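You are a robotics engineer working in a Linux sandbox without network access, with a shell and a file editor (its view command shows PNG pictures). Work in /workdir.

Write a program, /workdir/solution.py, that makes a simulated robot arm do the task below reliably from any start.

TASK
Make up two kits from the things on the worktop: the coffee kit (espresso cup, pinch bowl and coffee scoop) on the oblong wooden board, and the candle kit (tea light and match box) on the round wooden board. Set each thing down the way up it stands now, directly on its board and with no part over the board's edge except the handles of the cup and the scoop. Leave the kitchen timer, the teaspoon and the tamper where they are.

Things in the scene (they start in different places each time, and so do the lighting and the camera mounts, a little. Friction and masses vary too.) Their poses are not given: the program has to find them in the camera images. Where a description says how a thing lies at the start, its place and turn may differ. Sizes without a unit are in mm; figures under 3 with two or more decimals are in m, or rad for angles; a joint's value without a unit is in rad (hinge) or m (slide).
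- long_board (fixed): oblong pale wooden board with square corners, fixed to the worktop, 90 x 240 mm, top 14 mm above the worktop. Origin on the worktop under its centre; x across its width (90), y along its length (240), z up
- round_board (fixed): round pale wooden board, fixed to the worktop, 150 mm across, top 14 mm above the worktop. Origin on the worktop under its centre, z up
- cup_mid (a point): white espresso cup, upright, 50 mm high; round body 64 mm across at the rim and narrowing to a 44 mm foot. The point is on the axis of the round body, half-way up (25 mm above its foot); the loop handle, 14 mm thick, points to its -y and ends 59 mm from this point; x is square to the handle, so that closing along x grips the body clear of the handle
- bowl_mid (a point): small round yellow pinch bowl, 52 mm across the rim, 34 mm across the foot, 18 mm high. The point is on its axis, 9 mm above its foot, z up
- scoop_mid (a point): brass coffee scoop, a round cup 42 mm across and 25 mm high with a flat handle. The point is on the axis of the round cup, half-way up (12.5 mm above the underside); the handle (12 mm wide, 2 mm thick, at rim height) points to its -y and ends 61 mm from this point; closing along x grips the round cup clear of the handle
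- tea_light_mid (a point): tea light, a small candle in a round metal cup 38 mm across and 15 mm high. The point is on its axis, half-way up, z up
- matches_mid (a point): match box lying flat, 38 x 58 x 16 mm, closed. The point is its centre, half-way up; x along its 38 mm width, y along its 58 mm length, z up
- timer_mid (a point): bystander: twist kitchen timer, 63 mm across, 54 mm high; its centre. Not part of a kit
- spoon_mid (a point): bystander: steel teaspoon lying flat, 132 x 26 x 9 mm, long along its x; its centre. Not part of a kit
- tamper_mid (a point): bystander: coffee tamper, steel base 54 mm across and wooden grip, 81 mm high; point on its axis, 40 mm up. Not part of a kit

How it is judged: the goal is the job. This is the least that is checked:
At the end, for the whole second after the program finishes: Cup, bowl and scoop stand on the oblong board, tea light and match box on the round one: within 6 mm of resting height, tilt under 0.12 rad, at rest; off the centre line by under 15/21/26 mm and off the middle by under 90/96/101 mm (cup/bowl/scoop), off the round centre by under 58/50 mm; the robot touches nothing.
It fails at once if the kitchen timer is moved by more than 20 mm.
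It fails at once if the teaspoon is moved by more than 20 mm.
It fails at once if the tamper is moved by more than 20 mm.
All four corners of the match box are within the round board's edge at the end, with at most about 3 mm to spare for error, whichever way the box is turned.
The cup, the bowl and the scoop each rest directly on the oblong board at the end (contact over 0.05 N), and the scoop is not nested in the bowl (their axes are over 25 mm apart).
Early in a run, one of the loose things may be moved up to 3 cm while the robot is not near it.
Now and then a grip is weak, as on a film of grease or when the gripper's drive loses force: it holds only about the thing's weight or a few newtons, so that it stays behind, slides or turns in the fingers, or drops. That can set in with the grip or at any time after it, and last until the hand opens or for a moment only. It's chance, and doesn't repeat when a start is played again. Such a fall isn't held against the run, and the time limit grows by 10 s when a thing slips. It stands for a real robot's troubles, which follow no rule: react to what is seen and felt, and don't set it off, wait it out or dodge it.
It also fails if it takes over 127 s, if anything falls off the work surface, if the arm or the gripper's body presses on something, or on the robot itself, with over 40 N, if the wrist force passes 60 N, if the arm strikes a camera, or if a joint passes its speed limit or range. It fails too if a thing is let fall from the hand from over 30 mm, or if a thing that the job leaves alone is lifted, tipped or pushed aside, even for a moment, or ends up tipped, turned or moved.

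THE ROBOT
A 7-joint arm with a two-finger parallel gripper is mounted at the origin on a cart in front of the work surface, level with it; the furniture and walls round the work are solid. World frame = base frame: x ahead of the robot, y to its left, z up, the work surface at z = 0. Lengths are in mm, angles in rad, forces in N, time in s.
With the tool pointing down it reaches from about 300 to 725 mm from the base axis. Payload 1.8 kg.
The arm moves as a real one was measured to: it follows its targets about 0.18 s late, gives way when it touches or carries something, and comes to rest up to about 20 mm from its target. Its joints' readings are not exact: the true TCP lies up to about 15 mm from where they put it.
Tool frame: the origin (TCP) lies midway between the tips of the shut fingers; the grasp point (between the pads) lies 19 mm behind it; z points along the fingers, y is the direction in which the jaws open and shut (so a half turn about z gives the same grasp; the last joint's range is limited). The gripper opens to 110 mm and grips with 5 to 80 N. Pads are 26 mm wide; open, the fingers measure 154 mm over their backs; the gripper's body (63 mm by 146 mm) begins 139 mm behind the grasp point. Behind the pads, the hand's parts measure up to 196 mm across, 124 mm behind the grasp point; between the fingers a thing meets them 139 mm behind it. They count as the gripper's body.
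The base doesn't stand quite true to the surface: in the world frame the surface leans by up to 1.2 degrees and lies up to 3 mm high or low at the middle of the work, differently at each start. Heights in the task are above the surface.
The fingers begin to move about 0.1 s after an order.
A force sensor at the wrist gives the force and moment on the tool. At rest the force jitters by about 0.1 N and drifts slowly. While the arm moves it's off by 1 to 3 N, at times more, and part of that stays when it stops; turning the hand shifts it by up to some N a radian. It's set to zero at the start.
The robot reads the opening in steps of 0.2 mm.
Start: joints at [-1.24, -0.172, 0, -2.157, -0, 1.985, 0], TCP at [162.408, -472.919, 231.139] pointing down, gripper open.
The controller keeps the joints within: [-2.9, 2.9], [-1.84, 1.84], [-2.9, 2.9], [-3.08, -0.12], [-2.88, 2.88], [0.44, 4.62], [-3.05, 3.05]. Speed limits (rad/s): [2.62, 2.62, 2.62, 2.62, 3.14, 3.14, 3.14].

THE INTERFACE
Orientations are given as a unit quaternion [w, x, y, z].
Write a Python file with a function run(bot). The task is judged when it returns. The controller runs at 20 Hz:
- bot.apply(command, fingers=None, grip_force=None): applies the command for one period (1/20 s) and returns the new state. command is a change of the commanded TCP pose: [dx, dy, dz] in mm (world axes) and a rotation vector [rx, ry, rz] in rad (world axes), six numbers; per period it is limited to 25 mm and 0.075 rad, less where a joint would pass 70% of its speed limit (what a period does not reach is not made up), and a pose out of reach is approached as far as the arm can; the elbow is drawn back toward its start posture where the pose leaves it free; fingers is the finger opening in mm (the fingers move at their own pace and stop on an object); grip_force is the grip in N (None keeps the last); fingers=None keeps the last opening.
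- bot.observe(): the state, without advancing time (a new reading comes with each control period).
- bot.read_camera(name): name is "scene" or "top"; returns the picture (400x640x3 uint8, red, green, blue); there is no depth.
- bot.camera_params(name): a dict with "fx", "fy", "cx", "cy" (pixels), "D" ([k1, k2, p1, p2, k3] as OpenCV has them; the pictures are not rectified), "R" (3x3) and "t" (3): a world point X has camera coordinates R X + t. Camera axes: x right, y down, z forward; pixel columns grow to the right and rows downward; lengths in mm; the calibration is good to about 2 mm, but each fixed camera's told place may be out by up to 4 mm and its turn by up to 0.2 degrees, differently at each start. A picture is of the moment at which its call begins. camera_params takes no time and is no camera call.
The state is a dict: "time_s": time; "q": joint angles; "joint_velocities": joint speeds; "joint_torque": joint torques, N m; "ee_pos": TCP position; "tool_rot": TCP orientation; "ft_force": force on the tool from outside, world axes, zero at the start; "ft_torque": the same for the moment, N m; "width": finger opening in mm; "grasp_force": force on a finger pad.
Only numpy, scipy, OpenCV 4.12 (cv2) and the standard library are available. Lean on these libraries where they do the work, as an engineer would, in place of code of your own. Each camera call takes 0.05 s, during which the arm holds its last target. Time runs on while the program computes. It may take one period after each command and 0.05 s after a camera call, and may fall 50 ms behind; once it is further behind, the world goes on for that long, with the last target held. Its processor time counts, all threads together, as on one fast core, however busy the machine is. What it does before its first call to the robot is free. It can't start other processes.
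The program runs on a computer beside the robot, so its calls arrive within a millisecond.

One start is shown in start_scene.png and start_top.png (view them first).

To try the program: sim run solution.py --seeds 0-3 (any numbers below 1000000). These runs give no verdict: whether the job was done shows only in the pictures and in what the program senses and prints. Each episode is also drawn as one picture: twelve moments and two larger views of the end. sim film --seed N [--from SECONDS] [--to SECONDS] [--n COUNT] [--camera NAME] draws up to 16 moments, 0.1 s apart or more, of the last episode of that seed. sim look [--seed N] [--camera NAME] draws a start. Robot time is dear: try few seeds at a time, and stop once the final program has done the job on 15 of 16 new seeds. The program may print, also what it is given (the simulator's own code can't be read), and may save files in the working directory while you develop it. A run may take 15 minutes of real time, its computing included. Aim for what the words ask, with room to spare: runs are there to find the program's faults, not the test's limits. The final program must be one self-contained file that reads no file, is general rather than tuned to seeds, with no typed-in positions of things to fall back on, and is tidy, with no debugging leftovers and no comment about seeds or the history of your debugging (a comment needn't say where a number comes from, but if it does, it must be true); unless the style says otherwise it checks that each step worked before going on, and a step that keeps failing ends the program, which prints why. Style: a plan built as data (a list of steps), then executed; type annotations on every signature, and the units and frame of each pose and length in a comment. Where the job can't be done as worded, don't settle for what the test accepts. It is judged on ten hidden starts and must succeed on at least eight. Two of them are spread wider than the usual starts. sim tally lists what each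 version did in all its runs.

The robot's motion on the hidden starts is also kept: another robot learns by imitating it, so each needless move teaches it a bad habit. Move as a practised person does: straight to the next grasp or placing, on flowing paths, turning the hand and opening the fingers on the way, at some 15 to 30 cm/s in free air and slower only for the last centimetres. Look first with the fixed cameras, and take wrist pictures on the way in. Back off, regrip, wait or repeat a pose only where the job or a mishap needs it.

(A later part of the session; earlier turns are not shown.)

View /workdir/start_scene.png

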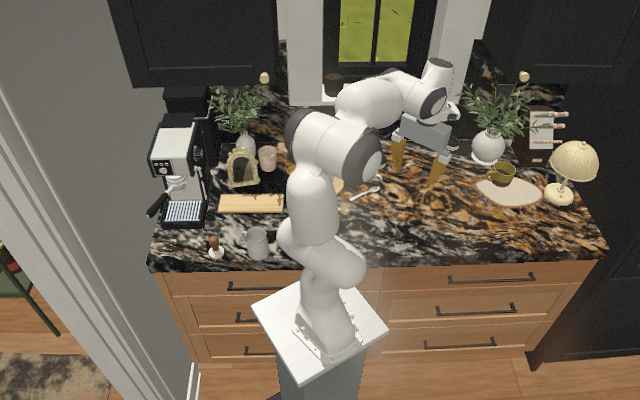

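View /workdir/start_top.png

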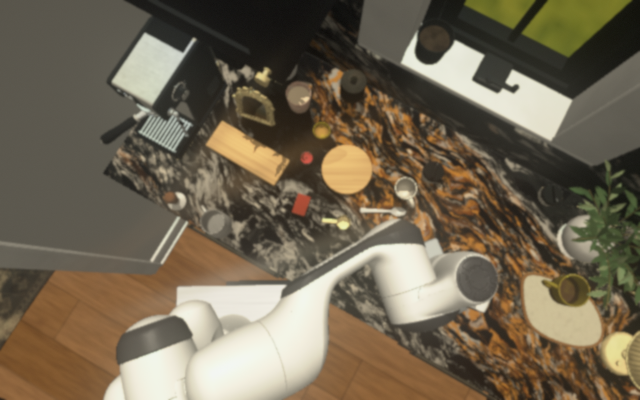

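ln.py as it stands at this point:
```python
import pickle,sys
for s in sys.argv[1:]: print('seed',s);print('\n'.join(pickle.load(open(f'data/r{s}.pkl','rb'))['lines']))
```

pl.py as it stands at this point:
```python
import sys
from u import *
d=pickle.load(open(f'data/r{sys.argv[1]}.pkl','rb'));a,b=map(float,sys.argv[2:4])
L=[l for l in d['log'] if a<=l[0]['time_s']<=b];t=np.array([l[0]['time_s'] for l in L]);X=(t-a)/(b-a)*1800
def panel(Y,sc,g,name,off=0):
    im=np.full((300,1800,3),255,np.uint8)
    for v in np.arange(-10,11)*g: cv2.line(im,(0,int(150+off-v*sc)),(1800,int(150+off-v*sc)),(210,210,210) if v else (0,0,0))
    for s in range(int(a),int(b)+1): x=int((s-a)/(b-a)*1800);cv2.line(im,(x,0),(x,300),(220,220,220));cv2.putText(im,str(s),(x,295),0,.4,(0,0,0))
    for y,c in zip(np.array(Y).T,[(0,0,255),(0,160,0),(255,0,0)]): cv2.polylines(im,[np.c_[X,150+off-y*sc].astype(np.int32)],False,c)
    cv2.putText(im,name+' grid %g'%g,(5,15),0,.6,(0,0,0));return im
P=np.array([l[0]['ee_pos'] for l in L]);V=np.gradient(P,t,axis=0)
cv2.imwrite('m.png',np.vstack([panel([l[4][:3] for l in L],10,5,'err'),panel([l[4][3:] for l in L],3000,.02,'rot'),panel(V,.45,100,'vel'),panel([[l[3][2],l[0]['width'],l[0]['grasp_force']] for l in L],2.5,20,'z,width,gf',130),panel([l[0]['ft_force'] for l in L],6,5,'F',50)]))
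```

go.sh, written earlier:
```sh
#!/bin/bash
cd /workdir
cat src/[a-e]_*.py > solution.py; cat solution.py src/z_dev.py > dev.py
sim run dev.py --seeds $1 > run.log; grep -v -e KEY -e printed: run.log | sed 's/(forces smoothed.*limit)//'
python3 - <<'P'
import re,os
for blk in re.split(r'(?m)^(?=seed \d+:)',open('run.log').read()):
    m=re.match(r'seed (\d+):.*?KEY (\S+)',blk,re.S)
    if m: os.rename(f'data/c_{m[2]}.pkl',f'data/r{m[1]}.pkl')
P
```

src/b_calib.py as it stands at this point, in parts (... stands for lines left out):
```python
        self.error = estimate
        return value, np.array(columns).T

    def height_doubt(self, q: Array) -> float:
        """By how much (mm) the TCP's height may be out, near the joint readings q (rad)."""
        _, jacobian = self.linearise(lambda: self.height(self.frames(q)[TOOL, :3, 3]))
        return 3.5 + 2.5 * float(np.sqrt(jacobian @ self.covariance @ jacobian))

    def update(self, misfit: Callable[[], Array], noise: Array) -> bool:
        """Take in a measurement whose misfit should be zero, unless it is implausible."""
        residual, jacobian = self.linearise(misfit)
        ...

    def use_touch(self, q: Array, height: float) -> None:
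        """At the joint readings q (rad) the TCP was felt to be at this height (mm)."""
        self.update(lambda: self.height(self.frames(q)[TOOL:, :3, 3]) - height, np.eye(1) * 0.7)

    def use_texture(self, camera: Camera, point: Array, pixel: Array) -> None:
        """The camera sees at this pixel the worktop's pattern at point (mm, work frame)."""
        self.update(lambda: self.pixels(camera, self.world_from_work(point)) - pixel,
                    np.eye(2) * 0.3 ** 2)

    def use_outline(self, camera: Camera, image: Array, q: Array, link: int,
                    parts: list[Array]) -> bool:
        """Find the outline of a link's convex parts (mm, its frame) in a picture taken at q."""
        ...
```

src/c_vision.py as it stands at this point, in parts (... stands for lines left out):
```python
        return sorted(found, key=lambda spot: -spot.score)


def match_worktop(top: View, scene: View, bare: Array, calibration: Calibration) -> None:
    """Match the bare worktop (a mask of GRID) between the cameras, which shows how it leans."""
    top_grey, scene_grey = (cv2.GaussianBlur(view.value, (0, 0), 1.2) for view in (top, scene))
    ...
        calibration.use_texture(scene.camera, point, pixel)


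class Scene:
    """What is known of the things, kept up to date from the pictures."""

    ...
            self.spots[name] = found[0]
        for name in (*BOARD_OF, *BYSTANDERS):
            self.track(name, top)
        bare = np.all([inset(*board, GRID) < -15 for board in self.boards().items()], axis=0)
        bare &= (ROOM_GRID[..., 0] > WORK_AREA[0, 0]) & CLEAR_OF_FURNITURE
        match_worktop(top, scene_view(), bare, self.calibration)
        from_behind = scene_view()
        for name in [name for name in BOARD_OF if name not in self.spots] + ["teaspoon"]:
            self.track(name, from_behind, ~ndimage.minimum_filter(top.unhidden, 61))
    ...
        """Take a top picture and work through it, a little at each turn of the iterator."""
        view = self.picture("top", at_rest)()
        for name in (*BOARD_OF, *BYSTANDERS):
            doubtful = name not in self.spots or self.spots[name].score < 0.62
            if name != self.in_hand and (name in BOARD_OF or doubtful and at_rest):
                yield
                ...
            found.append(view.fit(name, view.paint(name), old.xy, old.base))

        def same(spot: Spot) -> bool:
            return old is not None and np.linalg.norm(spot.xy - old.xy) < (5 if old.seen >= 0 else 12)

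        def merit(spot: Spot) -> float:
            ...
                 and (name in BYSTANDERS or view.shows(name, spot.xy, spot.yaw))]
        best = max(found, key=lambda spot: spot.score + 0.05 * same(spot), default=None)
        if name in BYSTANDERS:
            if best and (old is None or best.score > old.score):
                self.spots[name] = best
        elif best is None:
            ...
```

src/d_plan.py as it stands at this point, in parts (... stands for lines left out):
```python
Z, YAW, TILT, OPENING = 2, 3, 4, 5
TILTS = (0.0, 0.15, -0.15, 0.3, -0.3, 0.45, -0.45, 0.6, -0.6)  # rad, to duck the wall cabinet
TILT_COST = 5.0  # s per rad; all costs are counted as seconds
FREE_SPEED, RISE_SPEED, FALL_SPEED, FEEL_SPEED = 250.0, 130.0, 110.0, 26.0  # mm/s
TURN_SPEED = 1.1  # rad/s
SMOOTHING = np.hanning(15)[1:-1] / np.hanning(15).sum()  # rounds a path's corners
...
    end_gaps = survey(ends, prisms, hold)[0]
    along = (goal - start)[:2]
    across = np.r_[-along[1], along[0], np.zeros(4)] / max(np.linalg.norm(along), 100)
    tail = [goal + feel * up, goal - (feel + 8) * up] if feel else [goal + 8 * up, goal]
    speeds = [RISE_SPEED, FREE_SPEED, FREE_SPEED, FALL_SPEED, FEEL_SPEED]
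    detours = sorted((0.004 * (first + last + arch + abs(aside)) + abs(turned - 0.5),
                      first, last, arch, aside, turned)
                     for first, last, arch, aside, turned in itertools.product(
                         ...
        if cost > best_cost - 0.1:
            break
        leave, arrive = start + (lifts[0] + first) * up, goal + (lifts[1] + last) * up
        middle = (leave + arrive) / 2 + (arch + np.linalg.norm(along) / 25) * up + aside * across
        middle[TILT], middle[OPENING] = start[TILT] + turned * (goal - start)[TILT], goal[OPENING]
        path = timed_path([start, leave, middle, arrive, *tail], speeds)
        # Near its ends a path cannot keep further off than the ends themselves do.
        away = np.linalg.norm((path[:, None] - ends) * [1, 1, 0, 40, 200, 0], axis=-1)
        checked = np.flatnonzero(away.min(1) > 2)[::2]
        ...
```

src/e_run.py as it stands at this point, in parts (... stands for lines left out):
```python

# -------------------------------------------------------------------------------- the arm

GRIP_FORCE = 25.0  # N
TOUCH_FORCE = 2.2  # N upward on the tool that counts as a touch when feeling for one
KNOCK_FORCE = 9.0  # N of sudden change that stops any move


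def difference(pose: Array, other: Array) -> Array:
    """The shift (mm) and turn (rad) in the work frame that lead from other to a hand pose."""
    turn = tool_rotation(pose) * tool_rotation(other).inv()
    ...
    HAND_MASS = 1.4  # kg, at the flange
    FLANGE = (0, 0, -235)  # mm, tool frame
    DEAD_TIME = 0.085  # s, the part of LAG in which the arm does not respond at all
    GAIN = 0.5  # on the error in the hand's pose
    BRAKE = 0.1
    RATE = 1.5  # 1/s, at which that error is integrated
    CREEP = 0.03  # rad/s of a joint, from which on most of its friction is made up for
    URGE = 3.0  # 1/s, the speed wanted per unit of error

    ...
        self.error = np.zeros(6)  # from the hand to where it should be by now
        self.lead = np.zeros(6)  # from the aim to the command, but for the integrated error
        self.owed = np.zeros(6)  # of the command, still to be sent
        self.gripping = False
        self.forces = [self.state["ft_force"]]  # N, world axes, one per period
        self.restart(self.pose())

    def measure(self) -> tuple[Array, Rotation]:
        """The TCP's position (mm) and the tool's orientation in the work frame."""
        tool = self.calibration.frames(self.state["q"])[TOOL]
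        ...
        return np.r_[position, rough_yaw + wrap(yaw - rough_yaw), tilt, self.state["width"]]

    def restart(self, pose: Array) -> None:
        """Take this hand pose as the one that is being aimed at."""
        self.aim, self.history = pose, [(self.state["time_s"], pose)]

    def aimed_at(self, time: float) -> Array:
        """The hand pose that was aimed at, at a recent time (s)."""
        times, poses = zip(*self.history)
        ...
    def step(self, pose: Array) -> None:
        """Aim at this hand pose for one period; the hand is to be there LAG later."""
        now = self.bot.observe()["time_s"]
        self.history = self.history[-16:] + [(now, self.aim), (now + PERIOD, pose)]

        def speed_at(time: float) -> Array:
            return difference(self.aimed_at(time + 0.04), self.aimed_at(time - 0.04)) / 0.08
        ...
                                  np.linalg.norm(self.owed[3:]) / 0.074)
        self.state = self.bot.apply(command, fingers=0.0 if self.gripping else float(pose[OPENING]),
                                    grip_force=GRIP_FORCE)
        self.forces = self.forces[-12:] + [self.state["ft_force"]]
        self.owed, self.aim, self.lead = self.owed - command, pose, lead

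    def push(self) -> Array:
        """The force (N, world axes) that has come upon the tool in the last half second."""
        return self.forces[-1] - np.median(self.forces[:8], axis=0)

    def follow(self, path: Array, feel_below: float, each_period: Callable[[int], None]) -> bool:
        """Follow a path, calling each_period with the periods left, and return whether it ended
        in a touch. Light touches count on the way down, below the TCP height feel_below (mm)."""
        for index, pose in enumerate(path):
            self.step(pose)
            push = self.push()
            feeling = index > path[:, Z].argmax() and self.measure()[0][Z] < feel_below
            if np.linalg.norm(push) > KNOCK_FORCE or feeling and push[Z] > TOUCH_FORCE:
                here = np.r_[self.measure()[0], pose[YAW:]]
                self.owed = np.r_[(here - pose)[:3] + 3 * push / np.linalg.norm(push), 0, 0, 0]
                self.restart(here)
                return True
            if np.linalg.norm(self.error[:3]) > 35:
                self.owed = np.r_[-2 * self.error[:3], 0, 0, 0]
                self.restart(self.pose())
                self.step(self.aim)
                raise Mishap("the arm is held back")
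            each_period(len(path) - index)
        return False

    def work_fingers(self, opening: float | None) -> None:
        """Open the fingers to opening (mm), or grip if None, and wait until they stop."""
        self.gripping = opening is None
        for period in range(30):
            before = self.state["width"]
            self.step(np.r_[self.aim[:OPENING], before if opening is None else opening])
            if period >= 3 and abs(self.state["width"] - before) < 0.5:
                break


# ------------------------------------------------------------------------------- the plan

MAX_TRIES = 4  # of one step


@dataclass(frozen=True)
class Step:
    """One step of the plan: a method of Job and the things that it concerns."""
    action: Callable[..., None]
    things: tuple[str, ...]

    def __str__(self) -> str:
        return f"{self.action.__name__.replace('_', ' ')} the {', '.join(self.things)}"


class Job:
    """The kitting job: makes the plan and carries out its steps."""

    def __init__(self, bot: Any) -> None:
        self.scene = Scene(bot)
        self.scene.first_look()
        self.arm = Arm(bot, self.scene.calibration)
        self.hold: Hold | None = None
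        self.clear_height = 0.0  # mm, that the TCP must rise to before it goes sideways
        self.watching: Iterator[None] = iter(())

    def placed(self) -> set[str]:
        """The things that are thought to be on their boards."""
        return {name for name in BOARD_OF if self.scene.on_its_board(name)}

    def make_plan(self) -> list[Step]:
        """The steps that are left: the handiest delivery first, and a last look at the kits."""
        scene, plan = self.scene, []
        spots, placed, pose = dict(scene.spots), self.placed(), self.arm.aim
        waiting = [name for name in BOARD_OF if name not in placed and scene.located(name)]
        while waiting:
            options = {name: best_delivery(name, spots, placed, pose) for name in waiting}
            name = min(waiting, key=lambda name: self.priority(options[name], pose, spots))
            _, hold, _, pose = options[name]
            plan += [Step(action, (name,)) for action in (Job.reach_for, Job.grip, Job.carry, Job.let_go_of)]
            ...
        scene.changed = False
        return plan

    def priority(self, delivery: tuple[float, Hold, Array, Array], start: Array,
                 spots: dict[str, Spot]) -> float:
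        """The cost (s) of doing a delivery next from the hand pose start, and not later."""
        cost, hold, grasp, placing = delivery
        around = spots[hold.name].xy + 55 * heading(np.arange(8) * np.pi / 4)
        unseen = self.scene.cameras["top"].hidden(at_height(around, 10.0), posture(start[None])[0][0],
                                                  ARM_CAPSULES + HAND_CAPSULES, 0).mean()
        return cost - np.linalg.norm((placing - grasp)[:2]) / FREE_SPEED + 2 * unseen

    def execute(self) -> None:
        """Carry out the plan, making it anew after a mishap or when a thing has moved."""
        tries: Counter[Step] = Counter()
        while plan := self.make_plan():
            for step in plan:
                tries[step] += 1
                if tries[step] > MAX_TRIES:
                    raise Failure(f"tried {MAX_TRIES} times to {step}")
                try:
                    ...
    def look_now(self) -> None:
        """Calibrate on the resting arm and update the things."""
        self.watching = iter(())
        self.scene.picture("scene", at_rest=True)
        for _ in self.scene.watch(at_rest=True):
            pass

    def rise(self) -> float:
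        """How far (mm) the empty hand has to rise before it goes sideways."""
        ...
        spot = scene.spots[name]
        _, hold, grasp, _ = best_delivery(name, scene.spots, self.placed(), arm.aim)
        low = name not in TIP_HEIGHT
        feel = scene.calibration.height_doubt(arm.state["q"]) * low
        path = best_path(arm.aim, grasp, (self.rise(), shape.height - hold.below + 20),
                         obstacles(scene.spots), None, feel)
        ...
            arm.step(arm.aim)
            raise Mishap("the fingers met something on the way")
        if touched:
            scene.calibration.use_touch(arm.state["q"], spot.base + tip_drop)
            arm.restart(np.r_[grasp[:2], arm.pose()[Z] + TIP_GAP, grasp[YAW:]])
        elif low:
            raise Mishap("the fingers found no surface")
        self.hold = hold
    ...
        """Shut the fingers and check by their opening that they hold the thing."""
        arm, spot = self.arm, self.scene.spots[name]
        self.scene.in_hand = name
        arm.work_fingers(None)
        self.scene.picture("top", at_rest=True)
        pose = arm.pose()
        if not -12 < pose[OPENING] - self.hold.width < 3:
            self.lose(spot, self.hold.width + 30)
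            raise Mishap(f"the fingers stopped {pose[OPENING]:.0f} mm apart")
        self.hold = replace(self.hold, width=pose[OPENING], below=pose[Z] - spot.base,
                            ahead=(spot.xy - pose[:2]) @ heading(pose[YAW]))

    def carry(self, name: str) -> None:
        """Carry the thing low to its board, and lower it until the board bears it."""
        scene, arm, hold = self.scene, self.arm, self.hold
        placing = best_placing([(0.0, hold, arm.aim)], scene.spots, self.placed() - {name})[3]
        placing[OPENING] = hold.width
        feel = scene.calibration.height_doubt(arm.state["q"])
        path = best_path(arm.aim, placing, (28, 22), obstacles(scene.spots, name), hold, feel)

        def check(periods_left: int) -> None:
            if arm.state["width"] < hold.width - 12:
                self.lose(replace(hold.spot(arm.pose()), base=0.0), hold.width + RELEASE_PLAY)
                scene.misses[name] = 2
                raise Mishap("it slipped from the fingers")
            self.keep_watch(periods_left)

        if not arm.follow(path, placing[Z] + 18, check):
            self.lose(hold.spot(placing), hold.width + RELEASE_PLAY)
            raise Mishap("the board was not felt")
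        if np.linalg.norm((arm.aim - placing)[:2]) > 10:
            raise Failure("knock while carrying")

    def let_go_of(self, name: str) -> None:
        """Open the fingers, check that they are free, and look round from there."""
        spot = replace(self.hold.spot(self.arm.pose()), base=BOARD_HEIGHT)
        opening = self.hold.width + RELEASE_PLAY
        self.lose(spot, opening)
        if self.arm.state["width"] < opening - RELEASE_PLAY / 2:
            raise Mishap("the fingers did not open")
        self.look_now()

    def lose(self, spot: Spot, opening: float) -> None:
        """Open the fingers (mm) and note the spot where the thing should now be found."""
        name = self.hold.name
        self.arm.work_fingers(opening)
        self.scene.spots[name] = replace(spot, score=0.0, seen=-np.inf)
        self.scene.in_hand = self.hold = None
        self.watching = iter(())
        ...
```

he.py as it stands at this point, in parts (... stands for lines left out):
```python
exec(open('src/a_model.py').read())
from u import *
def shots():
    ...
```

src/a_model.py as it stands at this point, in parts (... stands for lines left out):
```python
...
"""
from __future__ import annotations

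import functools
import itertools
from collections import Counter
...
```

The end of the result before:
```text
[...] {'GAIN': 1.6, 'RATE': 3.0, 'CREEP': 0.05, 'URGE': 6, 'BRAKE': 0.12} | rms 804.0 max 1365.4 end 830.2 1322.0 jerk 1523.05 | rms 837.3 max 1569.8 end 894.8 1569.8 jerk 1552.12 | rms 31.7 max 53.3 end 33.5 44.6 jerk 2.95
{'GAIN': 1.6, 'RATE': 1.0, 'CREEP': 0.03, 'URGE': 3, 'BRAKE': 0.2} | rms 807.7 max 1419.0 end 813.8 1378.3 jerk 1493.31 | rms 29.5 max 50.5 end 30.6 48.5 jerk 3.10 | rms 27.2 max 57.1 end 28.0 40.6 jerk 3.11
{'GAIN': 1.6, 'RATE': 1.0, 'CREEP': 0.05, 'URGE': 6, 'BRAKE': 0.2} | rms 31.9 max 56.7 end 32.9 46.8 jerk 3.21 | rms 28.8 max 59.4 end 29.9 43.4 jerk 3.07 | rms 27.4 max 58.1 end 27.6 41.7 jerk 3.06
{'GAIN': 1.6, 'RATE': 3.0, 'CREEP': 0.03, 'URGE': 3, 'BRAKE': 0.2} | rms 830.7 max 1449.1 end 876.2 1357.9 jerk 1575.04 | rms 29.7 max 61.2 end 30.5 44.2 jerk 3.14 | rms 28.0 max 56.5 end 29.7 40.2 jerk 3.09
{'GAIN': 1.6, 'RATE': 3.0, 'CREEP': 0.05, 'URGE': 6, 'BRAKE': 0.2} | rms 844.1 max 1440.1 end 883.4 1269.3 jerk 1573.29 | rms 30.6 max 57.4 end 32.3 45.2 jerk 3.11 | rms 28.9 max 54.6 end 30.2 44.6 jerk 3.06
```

```bash
cd /workdir; python3 - <<'E'
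def sub(t,a,b):
    assert a in t,a
    return t.replace(a,b)
t=open('src/b_calib.py').read()
a=t.index("    def use_texture");b=t.index("    def use_outline");t=t[:a]+t[b:]
a=t.index("    def height_doubt");b=t.index("    def update(")
t=t[:a]+'''    def height_doubt(self, q: Array, xy: Array) -> float:
        """How far (mm) the TCP's height may be out at xy (mm), judged from readings q (rad)."""
        _, jacobian = self.linearise(lambda: self.height(np.r_[xy, self.frames(q)[TOOL, 2, 3]]))
        return 4.0 + 2.5 * float(np.sqrt(jacobian @ self.covariance @ jacobian))

'''+t[b:]
t=sub(t,"np.eye(1) * 0.7","np.eye(1)")
open('src/b_calib.py','w').write(t)

t=open('src/c_vision.py').read()
a=t.index("def match_worktop");b=t.index("class Scene:");t=t[:a]+t[b:]
a=t.index("        bare = np.all");b=t.index("        from_behind = ");t=t[:a]+t[b:]
t=sub(t,"if best and (old is None or best.score > old.score):","if best and (old is None or best.score > old.score or same(best) and old.seen < 0):")
t=sub(t,"doubtful = name not in self.spots or self.spots[name].score < 0.62","doubtful = not self.located(name) or self.spots[name].score < 0.6")
t=sub(t,"(5 if old.seen >= 0 else 12)","(6 if old.seen >= 0 else 15)")
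open('src/c_vision.py','w').write(t)

t=open('src/d_plan.py').read()
a=t.index("        middle = (leave");b=t.index("        # Near its ends")
t=t[:a]+'''        bulge = (arch + np.linalg.norm(along) / 25) * up + aside * across
        corners = leave + np.outer(shares, arrive - leave) + np.outer(np.sin(np.pi * shares), bulge)
        corners[:, TILT] = start[TILT] + (goal - start)[TILT] * np.interp(shares, (0, 0.5, 1), (0, turned, 1))
        corners[len(shares) // 2:, OPENING] = goal[OPENING]
        path = timed_path([start, *corners, *tail], speeds)
'''+t[b:]
t=sub(t,"    speeds = [RISE_SPEED, FREE_SPEED, FREE_SPEED, FALL_SPEED, FEEL_SPEED]\n","    shares = np.linspace(0, 1, 7)\n    speeds = [RISE_SPEED, *[FREE_SPEED] * (len(shares) - 1), FALL_SPEED, FEEL_SPEED]\n")
t=sub(t,"250.0, 130.0, 110.0, 26.0","240.0, 130.0, 110.0, 24.0")
t=sub(t,"[goal + 8 * up, goal]","[goal + 3 * up, goal]")
open('src/d_plan.py','w').write(t)

t=open('src/e_run.py').read()
t=sub(t,'''    GAIN = 0.5  # on the error in the hand's pose
    BRAKE = 0.1
    RATE = 1.5  # 1/s, at which that error is integrated
''','''    GAIN = 0.4  # on the error in the hand's pose
    RATE = 3.0  # 1/s, at which that error is integrated
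    BRAKE = 0.035  # s, the gain on the error in the hand's velocity
''')
a=t.index("GRIP_FORCE =");b=t.index("def difference")
t=t[:a]+'''GRIP_FORCE = 15.0  # N
CLOSING_SPEED = 130.0  # mm/s
PAD_TOUCH = 0.7  # N on an open finger that counts as a touch
SET_DOWN_FORCE = 2.5  # N upward on the tool that counts as a touch where one is expected
KNOCK_FORCE = 9.0  # N on the tool that stops any move


'''+t[b:]
t=sub(t,'''        self.gripping = False
        self.forces = [self.state["ft_force"]]  # N, world axes, one per period
        self.restart(self.pose())
''','''        self.gripping = False
        self.free_force = self.state["ft_force"]  # N, world axes, the reading without contact
        self.aim = self.pose()
        self.restart(self.aim)
''')
t=sub(t,'''        """Take this hand pose as the one that is being aimed at."""
''','''        """Drop the move in hand and aim at resting at this hand pose."""
        self.owed += difference(pose, self.aim)
''')
t=sub(t,'''        self.history = self.history[-16:] + [(now, self.aim), (now + PERIOD, pose)]
''','''        waited = [(now, self.aim)] * int(now > self.state["time_s"] + 2 * PERIOD)
        self.history = self.history[-12:] + waited + [(now + PERIOD, pose)]
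''')
t=sub(t,'''        self.forces = self.forces[-12:] + [self.state["ft_force"]]
''','')
a=t.index("    def push(");b=t.index("# ------------------------------------------------------------------------------- the plan")
t=t[:a]+'''    def push(self) -> Array:
        """The force (N, world axes) of whatever the tool is touching."""
        return self.state["ft_force"] - self.free_force

    def touches(self, feeling: bool) -> bool:
        """Whether the hand has met something; when feeling, a light touch is enough."""
        light = (self.push()[Z] > SET_DOWN_FORCE if self.gripping
                 else self.state["grasp_force"] > PAD_TOUCH)
        return bool(feeling and light or np.linalg.norm(self.push()) > KNOCK_FORCE)

    def follow(self, path: Array, feel_below: float, each_period: Callable[[int], None]) -> bool:
        """Follow a path, calling each_period with the periods left, and return whether it ended
        in a touch. Light touches count on the way down, below the TCP height feel_below (mm)."""
        path, summit, index = np.r_[path, path[[-1, -1]]], path[:, Z].argmax(), 1
        while index < len(path):
            self.step(path[index])
            position = self.measure()[0]
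            if index > 6 and self.touches(index > summit and position[Z] < feel_below):
                self.restart(np.r_[position + [0, 0, 1], self.aimed_at(self.state["time_s"] - LAG)[YAW:]])
                return True
            if np.linalg.norm(self.error[:3]) > 30:
                self.restart(self.pose())
                self.step(self.aim)
                raise Mishap("the arm is held back")
            self.free_force = self.free_force + np.clip(0.2 * self.push(), -0.3, 0.3)
            try:
                each_period(len(path) - index)
            except Mishap:
                for share in (0.8, 0.6, 0.4, 0.2, 0, 0):
                    self.step(self.aim + share * (path[index] - path[index - 1]))
                raise
            # A picture takes a period, in which the path goes on.
            index += 1 + int(self.bot.observe()["time_s"] > self.state["time_s"] + PERIOD / 2)
        return False

    def move_fingers(self, opening: float) -> None:
        """Hold the arm still for one period, with the fingers ordered to opening (mm)."""
        self.step(np.r_[self.aim[:OPENING], opening])

    def close(self, width: float) -> None:
        """Shut the fingers gently on a thing of this width (mm), until they stop."""
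        for opening in np.arange(self.state["width"] - 8, width - 8, -CLOSING_SPEED * PERIOD):
            self.move_fingers(opening)
        self.gripping = True
        for period in range(20):
            before = self.state["width"]
            self.move_fingers(before)
            if period >= 2 and abs(self.state["width"] - before) < 0.5:
                break

    def open(self, opening: float) -> None:
        """Open the fingers to opening (mm)."""
        self.gripping = False
        for _ in range(30):
            self.move_fingers(opening)
            if self.state["width"] > opening - 4:
                return
        raise Failure("the fingers do not open")


'''+t[b:]
t=sub(t,"arm.work_fingers(None)","arm.close(self.hold.width)").replace("self.arm.work_fingers(opening)","self.arm.open(opening)")
t=sub(t,'height_doubt(arm.state["q"]) * low','height_doubt(arm.state["q"], spot.xy) * low')
t=sub(t,'''        self.hold = replace(self.hold, width=pose[OPENING], below''','''        self.hold = replace(self.hold, below''')
a=t.index("    def carry(");b=t.index("    def lose(")
t=t[:a]+'''    def carry(self, name: str) -> None:
        """Carry the thing low to its board, and lower it until the board bears it."""
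        scene, arm, hold = self.scene, self.arm, self.hold
        start, gripped = np.r_[arm.aim[:OPENING], hold.width], arm.state["width"]
        placing = best_placing([(0.0, hold, start)], scene.spots, self.placed() - {name})[3]
        placing[OPENING] = hold.width
        feel = scene.calibration.height_doubt(arm.state["q"], placing[:2])
        path = best_path(start, placing, (28, 22), obstacles(scene.spots, name), hold, feel)

        def check(periods_left: int) -> None:
            if arm.state["width"] < gripped - 12:
                scene.spots[name] = replace(hold.spot(arm.pose()), base=0.0)
                raise Mishap("it slipped from the fingers")
            self.keep_watch(periods_left)

        try:
            touched = arm.follow(path, placing[Z] + feel, check)
        finally:
            if arm.state["width"] < gripped - 12:
                self.lose(scene.spots[name], hold.width + RELEASE_PLAY)
                scene.misses[name] = 2
        if not touched:
            raise Mishap("the board was not felt")
        if np.linalg.norm((arm.aim - placing)[:2]) > 10 or arm.aim[Z] > placing[Z] + 22:
            raise Mishap("it met something on the way")
        scene.calibration.use_touch(arm.state["q"], placing[Z])
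        arm.restart(np.r_[arm.pose()[:3] + [0, 0, 1], arm.aim[YAW:]])

    def let_go_of(self, name: str) -> None:
        """Open the fingers, and look round from there."""
        spot = replace(self.hold.spot(self.arm.pose()), base=BOARD_HEIGHT)
        self.lose(spot, self.hold.width + RELEASE_PLAY)
        self.look_now()

'''+t[b:]
t=sub(t,'''        scene, plan = self.scene, []
''','''        if self.hold:
            return [Step(action, (self.hold.name,)) for action in (Job.carry, Job.let_go_of)]
        scene, plan = self.scene, []
''')
t=sub(t,"self.priority(options[name], pose, spots))","self.priority(options[name], pose, spots, placed))")
a=t.index("    def priority(");b=t.index("    def execute(")
t=t[:a]+'''    def priority(self, delivery: tuple[float, Hold, Array, Array], start: Array,
                 spots: dict[str, Spot], placed: set[str]) -> float:
        """The cost (s) of doing a delivery next from the hand pose start, and not later. Things
        may still be moved early on, so then it matters most that the arm leaves them in view."""
        def unseen(name: str, pose: Array) -> float:
            around = spots[name].xy + 50 * heading(np.arange(8) * np.pi / 4)
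            return self.scene.cameras["top"].hidden(at_height(around, 10.0), posture(pose[None])[0][0],
                                                    ARM_CAPSULES + HAND_CAPSULES, 0).mean() ** 0.5

        cost, hold, grasp, placing = delivery
        others = [unseen(name, placing) for name in BOARD_OF.keys() & spots.keys() - placed - {hold.name}]
        blindness = unseen(hold.name, start) + (np.mean(others) if others and not placed else 0)
        return (cost - np.linalg.norm((placing - grasp)[:2]) / FREE_SPEED
                + (5 if len(placed) < 3 else 1) * blindness)

'''+t[b:]
# a calibration change must not move a resting arm
t=sub(t,'''            scene.calibration.use_touch(arm.state["q"], spot.base + tip_drop)
            arm.restart(np.r_[grasp[:2], arm.pose()[Z] + TIP_GAP, grasp[YAW:]])
''','''            with arm.unmoved():
                scene.calibration.use_touch(arm.state["q"], spot.base + tip_drop)
            arm.restart(np.r_[grasp[:2], arm.pose()[Z] + TIP_GAP, grasp[YAW:]])
''')
t=sub(t,'''        scene.calibration.use_touch(arm.state["q"], placing[Z])
        arm.restart(np.r_[arm.pose()[:3] + [0, 0, 1], arm.aim[YAW:]])
''','''        with arm.unmoved():
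            scene.calibration.use_touch(arm.state["q"], placing[Z])
''')
t=sub(t,'''        self.scene.picture("top", at_rest=True)
''','''        with arm.unmoved():
            self.scene.picture("top", at_rest=True)
''')
t=sub(t,'''        self.scene.picture("scene", at_rest=True)
        for _ in self.scene.watch(at_rest=True):
            pass
''','''        with self.arm.unmoved():
            self.scene.picture("scene", at_rest=True)
            list(self.scene.watch(at_rest=True))
''')
t=sub(t,'''    def aimed_at(''','''    @contextlib.contextmanager
    def unmoved(self) -> Iterator[None]:
        """Keep the resting arm where it is while the calibration changes."""
        before = self.measure()[0]
        yield
        self.aim = self.aim + np.r_[self.measure()[0] - before, 0, 0, 0]
        self.restart(self.aim)

    def aimed_at(''')
open('src/e_run.py','w').write(t)
t=open('src/a_model.py').read()
t=sub(t,"import functools","import contextlib\nimport functools")
open('src/a_model.py','w').write(t)
E
./go.sh 0-3; python3 ln.py 0; python3 pl.py 0 0 21
```

View /workdir/m.png

```text
seed 0: ran (39.08 s, 2.38 s of it while the program computed)
  peaks : {'wrist_N': 10.11, 'joint_speed': 0.46}
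    Both kits are made up.
    err ['bowl 1.4', 'cup 2.8', 'scoop 7.2', 'tea light 3.6', 'match box 3.2']
    margin {'cup': 10.7, 'bowl': 18.5, 'scoop': 18.4, 'tea light': 23.9, 'match box': 15.6}
seed 1: ran (44.18 s, 3.82 s of it while the program computed)
  peaks : {'wrist_N': 10.94, 'joint_speed': 0.43}
    Could not carry the bowl: it slipped from the fingers.
    Both kits are made up.
    err ['MOVED cup 21 t8.4-8.9', 'tea light 3.2', 'scoop 3.6', 'cup 1.5', 'match box 3.2', 'bowl 23.2', 'bowl 1.4']
    margin {'cup': 13.0, 'bowl': 18.0, 'scoop': 22.2, 'tea light': 18.6, 'match box': 20.0}
seed 2: ran (37.31 s, 2.66 s of it while the program computed)
  peaks : {'wrist_N': 9.15, 'joint_speed': 0.39}
    Both kits are made up.
    err ['MOVED scoop 29 t1.6-7.5', 'tea light 3.3', 'match box 1.4', 'scoop 3.9', 'cup 0.5', 'bowl 2.9']
    margin {'cup': 12.9, 'bowl': 19.6, 'scoop': 19.6, 'tea light': 18.4, 'match box': 19.2}
seed 3: ran (35.99 s, 1.64 s of it while the program computed)
  peaks : {'wrist_N': 9.51, 'joint_speed': 0.49}
    Both kits are made up.
    err ['MOVED cup 19 t3.4-4.4', 'bowl 2.9', 'match box 2.1', 'scoop 5.4', 'tea light 2.5', 'cup 4.0']
    margin {'cup': 9.4, 'bowl': 15.9, 'scoop': 23.5, 'tea light': 22.7, 'match box': 16.3}
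seed 0 drawn, picture: /workdir/pics/film_53_0.png
seed 1 drawn, picture: /workdir/pics/film_53_1.png
seed 2 drawn, picture: /workdir/pics/film_53_2.png
seed 3 drawn, picture: /workdir/pics/film_53_3.png
4 run
seed 0
  0.2    see cup top [433.48 -86.42] yaw 4.17 sc 0.73 base 0 
  0.2    see bowl top [ 395.74 -213.89] yaw 0.00 sc 0.79 base 0 
  0.2    see scoop top [ 548.48 -215.73] yaw 4.95 sc 0.95 base 0 
  0.4    see timer top [ 452.21 -564.62] yaw 0.00 sc 0.69 base 0 
  0.4    see tamper top [412.59 152.99] yaw 0.00 sc 0.80 base 0 
  0.5    see tea light scene [ 292.78 -304.08] yaw 0.00 sc 0.70 base 0 
  0.5    see match box scene [ 335.99 -413.1 ] yaw 0.03 sc 0.70 base 0 
  0.5    see teaspoon scene [ 274.91 -528.8 ] yaw 1.09 sc 0.58 base 0 
  0.8 make_plan  [ 167.24 -463.72  227.35   -1.22    0.02  110.52] F [0. 0. 0.] gf 0.0 
  3.1    see tea light top [ 291.78 -305.58] yaw 0.00 sc 0.88 base 0 ('d', array([-1. , -1.5]), 'dyaw 0.00 last -inf')
  3.2    see match box top [ 330.49 -412.6 ] yaw 0.03 sc 0.71 base 0 ('d', array([-5.5,  0.5]), 'dyaw 0.00 last -inf')
  3.5 reach_for bowl [ 395.5  -215.04    0.44   -1.22   -0.     82.08] F [-4.53  1.75  9.27] gf 4.6 ahead 0.0 below 1.5
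  4.0 grip bowl [ 396.75 -214.71    1.19   -1.21   -0.     46.44] F [0.05 0.87 1.8 ] gf 15.1 ahead -1.1 below 1.2
  6.2 carry bowl [ 548.1  -380.86   15.29   -1.32    0.     46.44] F [-2.8   1.83  9.51] gf 16.1 
  6.5    see teaspoon top [ 271.87 -530.6 ] yaw 1.06 sc 0.84 base 0 ('d', array([-3.04, -1.8 ]), 'dyaw -0.03 last -inf')
  6.5 let_go_of bowl [ 546.47 -381.08   15.39   -1.32   -0.     68.22] F [-1.23  0.38  1.77] gf 0.8 
  8.3    see bowl top [ 546.49 -380.  ] yaw 0.00 sc 0.84 base 14 ('d', array([-1.34, -0.23]), 'dyaw 0.11 last -inf')
  9.7 reach_for cup [432.78 -85.74  21.7   -2.11   0.    93.96] F [-0.31 -0.12 -0.18] gf 0.0 ahead 0.0 below 22.0
 10.2 grip cup [433.05 -85.85  21.74  -2.11   0.    58.86] F [ 0.12 -0.05 -0.86] gf 15.0 ahead 0.3 below 21.7
 13.1 carry cup [ 492.13 -427.13   35.     -2.15   -0.01   58.86] F [-1.68  1.18  7.57] gf 15.0 
 13.4 let_go_of cup [ 492.78 -427.28   35.5    -2.15   -0.     80.28] F [-0.   -0.09  1.75] gf 0.0 
 16.2 reach_for scoop [ 549.49 -204.24   10.27   -1.51    0.61   72.  ] F [-0.   -0.23  0.52] gf 0.0 ahead 9.7 below 8.8
 16.8 grip scoop [ 548.54 -205.37    9.69   -1.52    0.6    38.16] F [-0.45 -0.2   1.44] gf 15.0 ahead 10.3 below 9.7
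 18.8 carry scoop [ 604.21 -319.89   22.92   -1.94    0.61   37.26] F [-0.23 -0.16  2.89] gf 16.4 
 19.1 let_go_of scoop [ 606.79 -321.79   24.38   -1.94    0.61   58.32] F [ 0.76 -0.42 -0.33] gf 0.3 
 21.9    see cup top [ 493.98 -429.36] yaw 4.17 sc 0.73 base 14 ('d', array([ 2., -2.]), 'dyaw 0.04 last -inf')
 21.9    see scoop top [ 607.12 -332.25] yaw 4.38 sc 0.82 base 14 ('d', array([ 6.67, -2.74]), 'dyaw -0.14 last -inf')
 21.9 look_at  [ 410.32 -183.39  119.     -1.9    -0.     59.94] F [0.29 0.07 0.03] gf 0.0 
 22.0 make_plan  [ 410.32 -183.39  119.     -1.9    -0.     59.94] F [0.29 0.07 0.03] gf 0.0 
 23.8 reach_for tea light [ 292.07 -306.41   -0.18   -1.91   -0.     68.04] F [0.69 0.28 1.71] gf 0.9 ahead 0.0 below 1.5
 24.3 grip tea light [ 293.41 -307.67    1.45   -1.91   -0.     33.84] F [ 0.58 -0.27  1.1 ] gf 15.1 ahead -1.4 below 1.5
 26.9 carry tea light [502.49 -12.72  16.03  -1.95  -0.01  33.84] F [-1.5   0.97  5.53] gf 15.3 
 27.3 let_go_of tea light [504.21 -12.66  16.1   -1.95  -0.    54.36] F [ 0.24 -0.19  0.5 ] gf 0.0 
 29.7    see tea light top [506.01 -13.4 ] yaw 0.00 sc 0.90 base 14 ('d', array([ 3., -2.]), 'dyaw 0.04 last -inf')
 30.4 reach_for match box [ 332.21 -411.77   -0.06   -3.13   -0.     68.04] F [-0.56  0.57  6.  ] gf 3.5 ahead 0.0 below 1.5
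 30.9 grip match box [ 331.65 -413.56    1.4    -3.13    0.     37.44] F [-0.21 -0.2   1.54] gf 15.0 ahead 0.8 below 1.4
 34.4 carry match box [545.57  28.56  15.24  -2.35  -0.    37.44] F [-2.64 -1.46 12.16] gf 15.3 
 34.7 let_go_of match box [547.47  28.5   15.5   -2.35   0.    52.56] F [ 0.16 -0.1   0.98] gf 0.0 
 36.6    see match box top [547.99  26.97] yaw 0.82 sc 0.83 base 14 ('d', array([ 3., -1.]), 'dyaw 0.02 last -inf')
 36.6 look_at  [442.19  99.05 120.03  -2.25   0.01  55.98] F [ 0.22 -0.05 -0.42] gf 0.0 
 36.6 make_plan  [442.19  99.05 120.03  -2.25   0.01  55.98] F [ 0.22 -0.05 -0.42] gf 0.0 
 36.6 cal [-1.3   0.58  0.69 -0.9   4.18 -3.   -3.57  1.18  0.16 -0.71  0.57 -0.36  0.15 -0.95  0.   -0.32  0.58  0.44 -0.93  0.99 -0.49  1.08]
```

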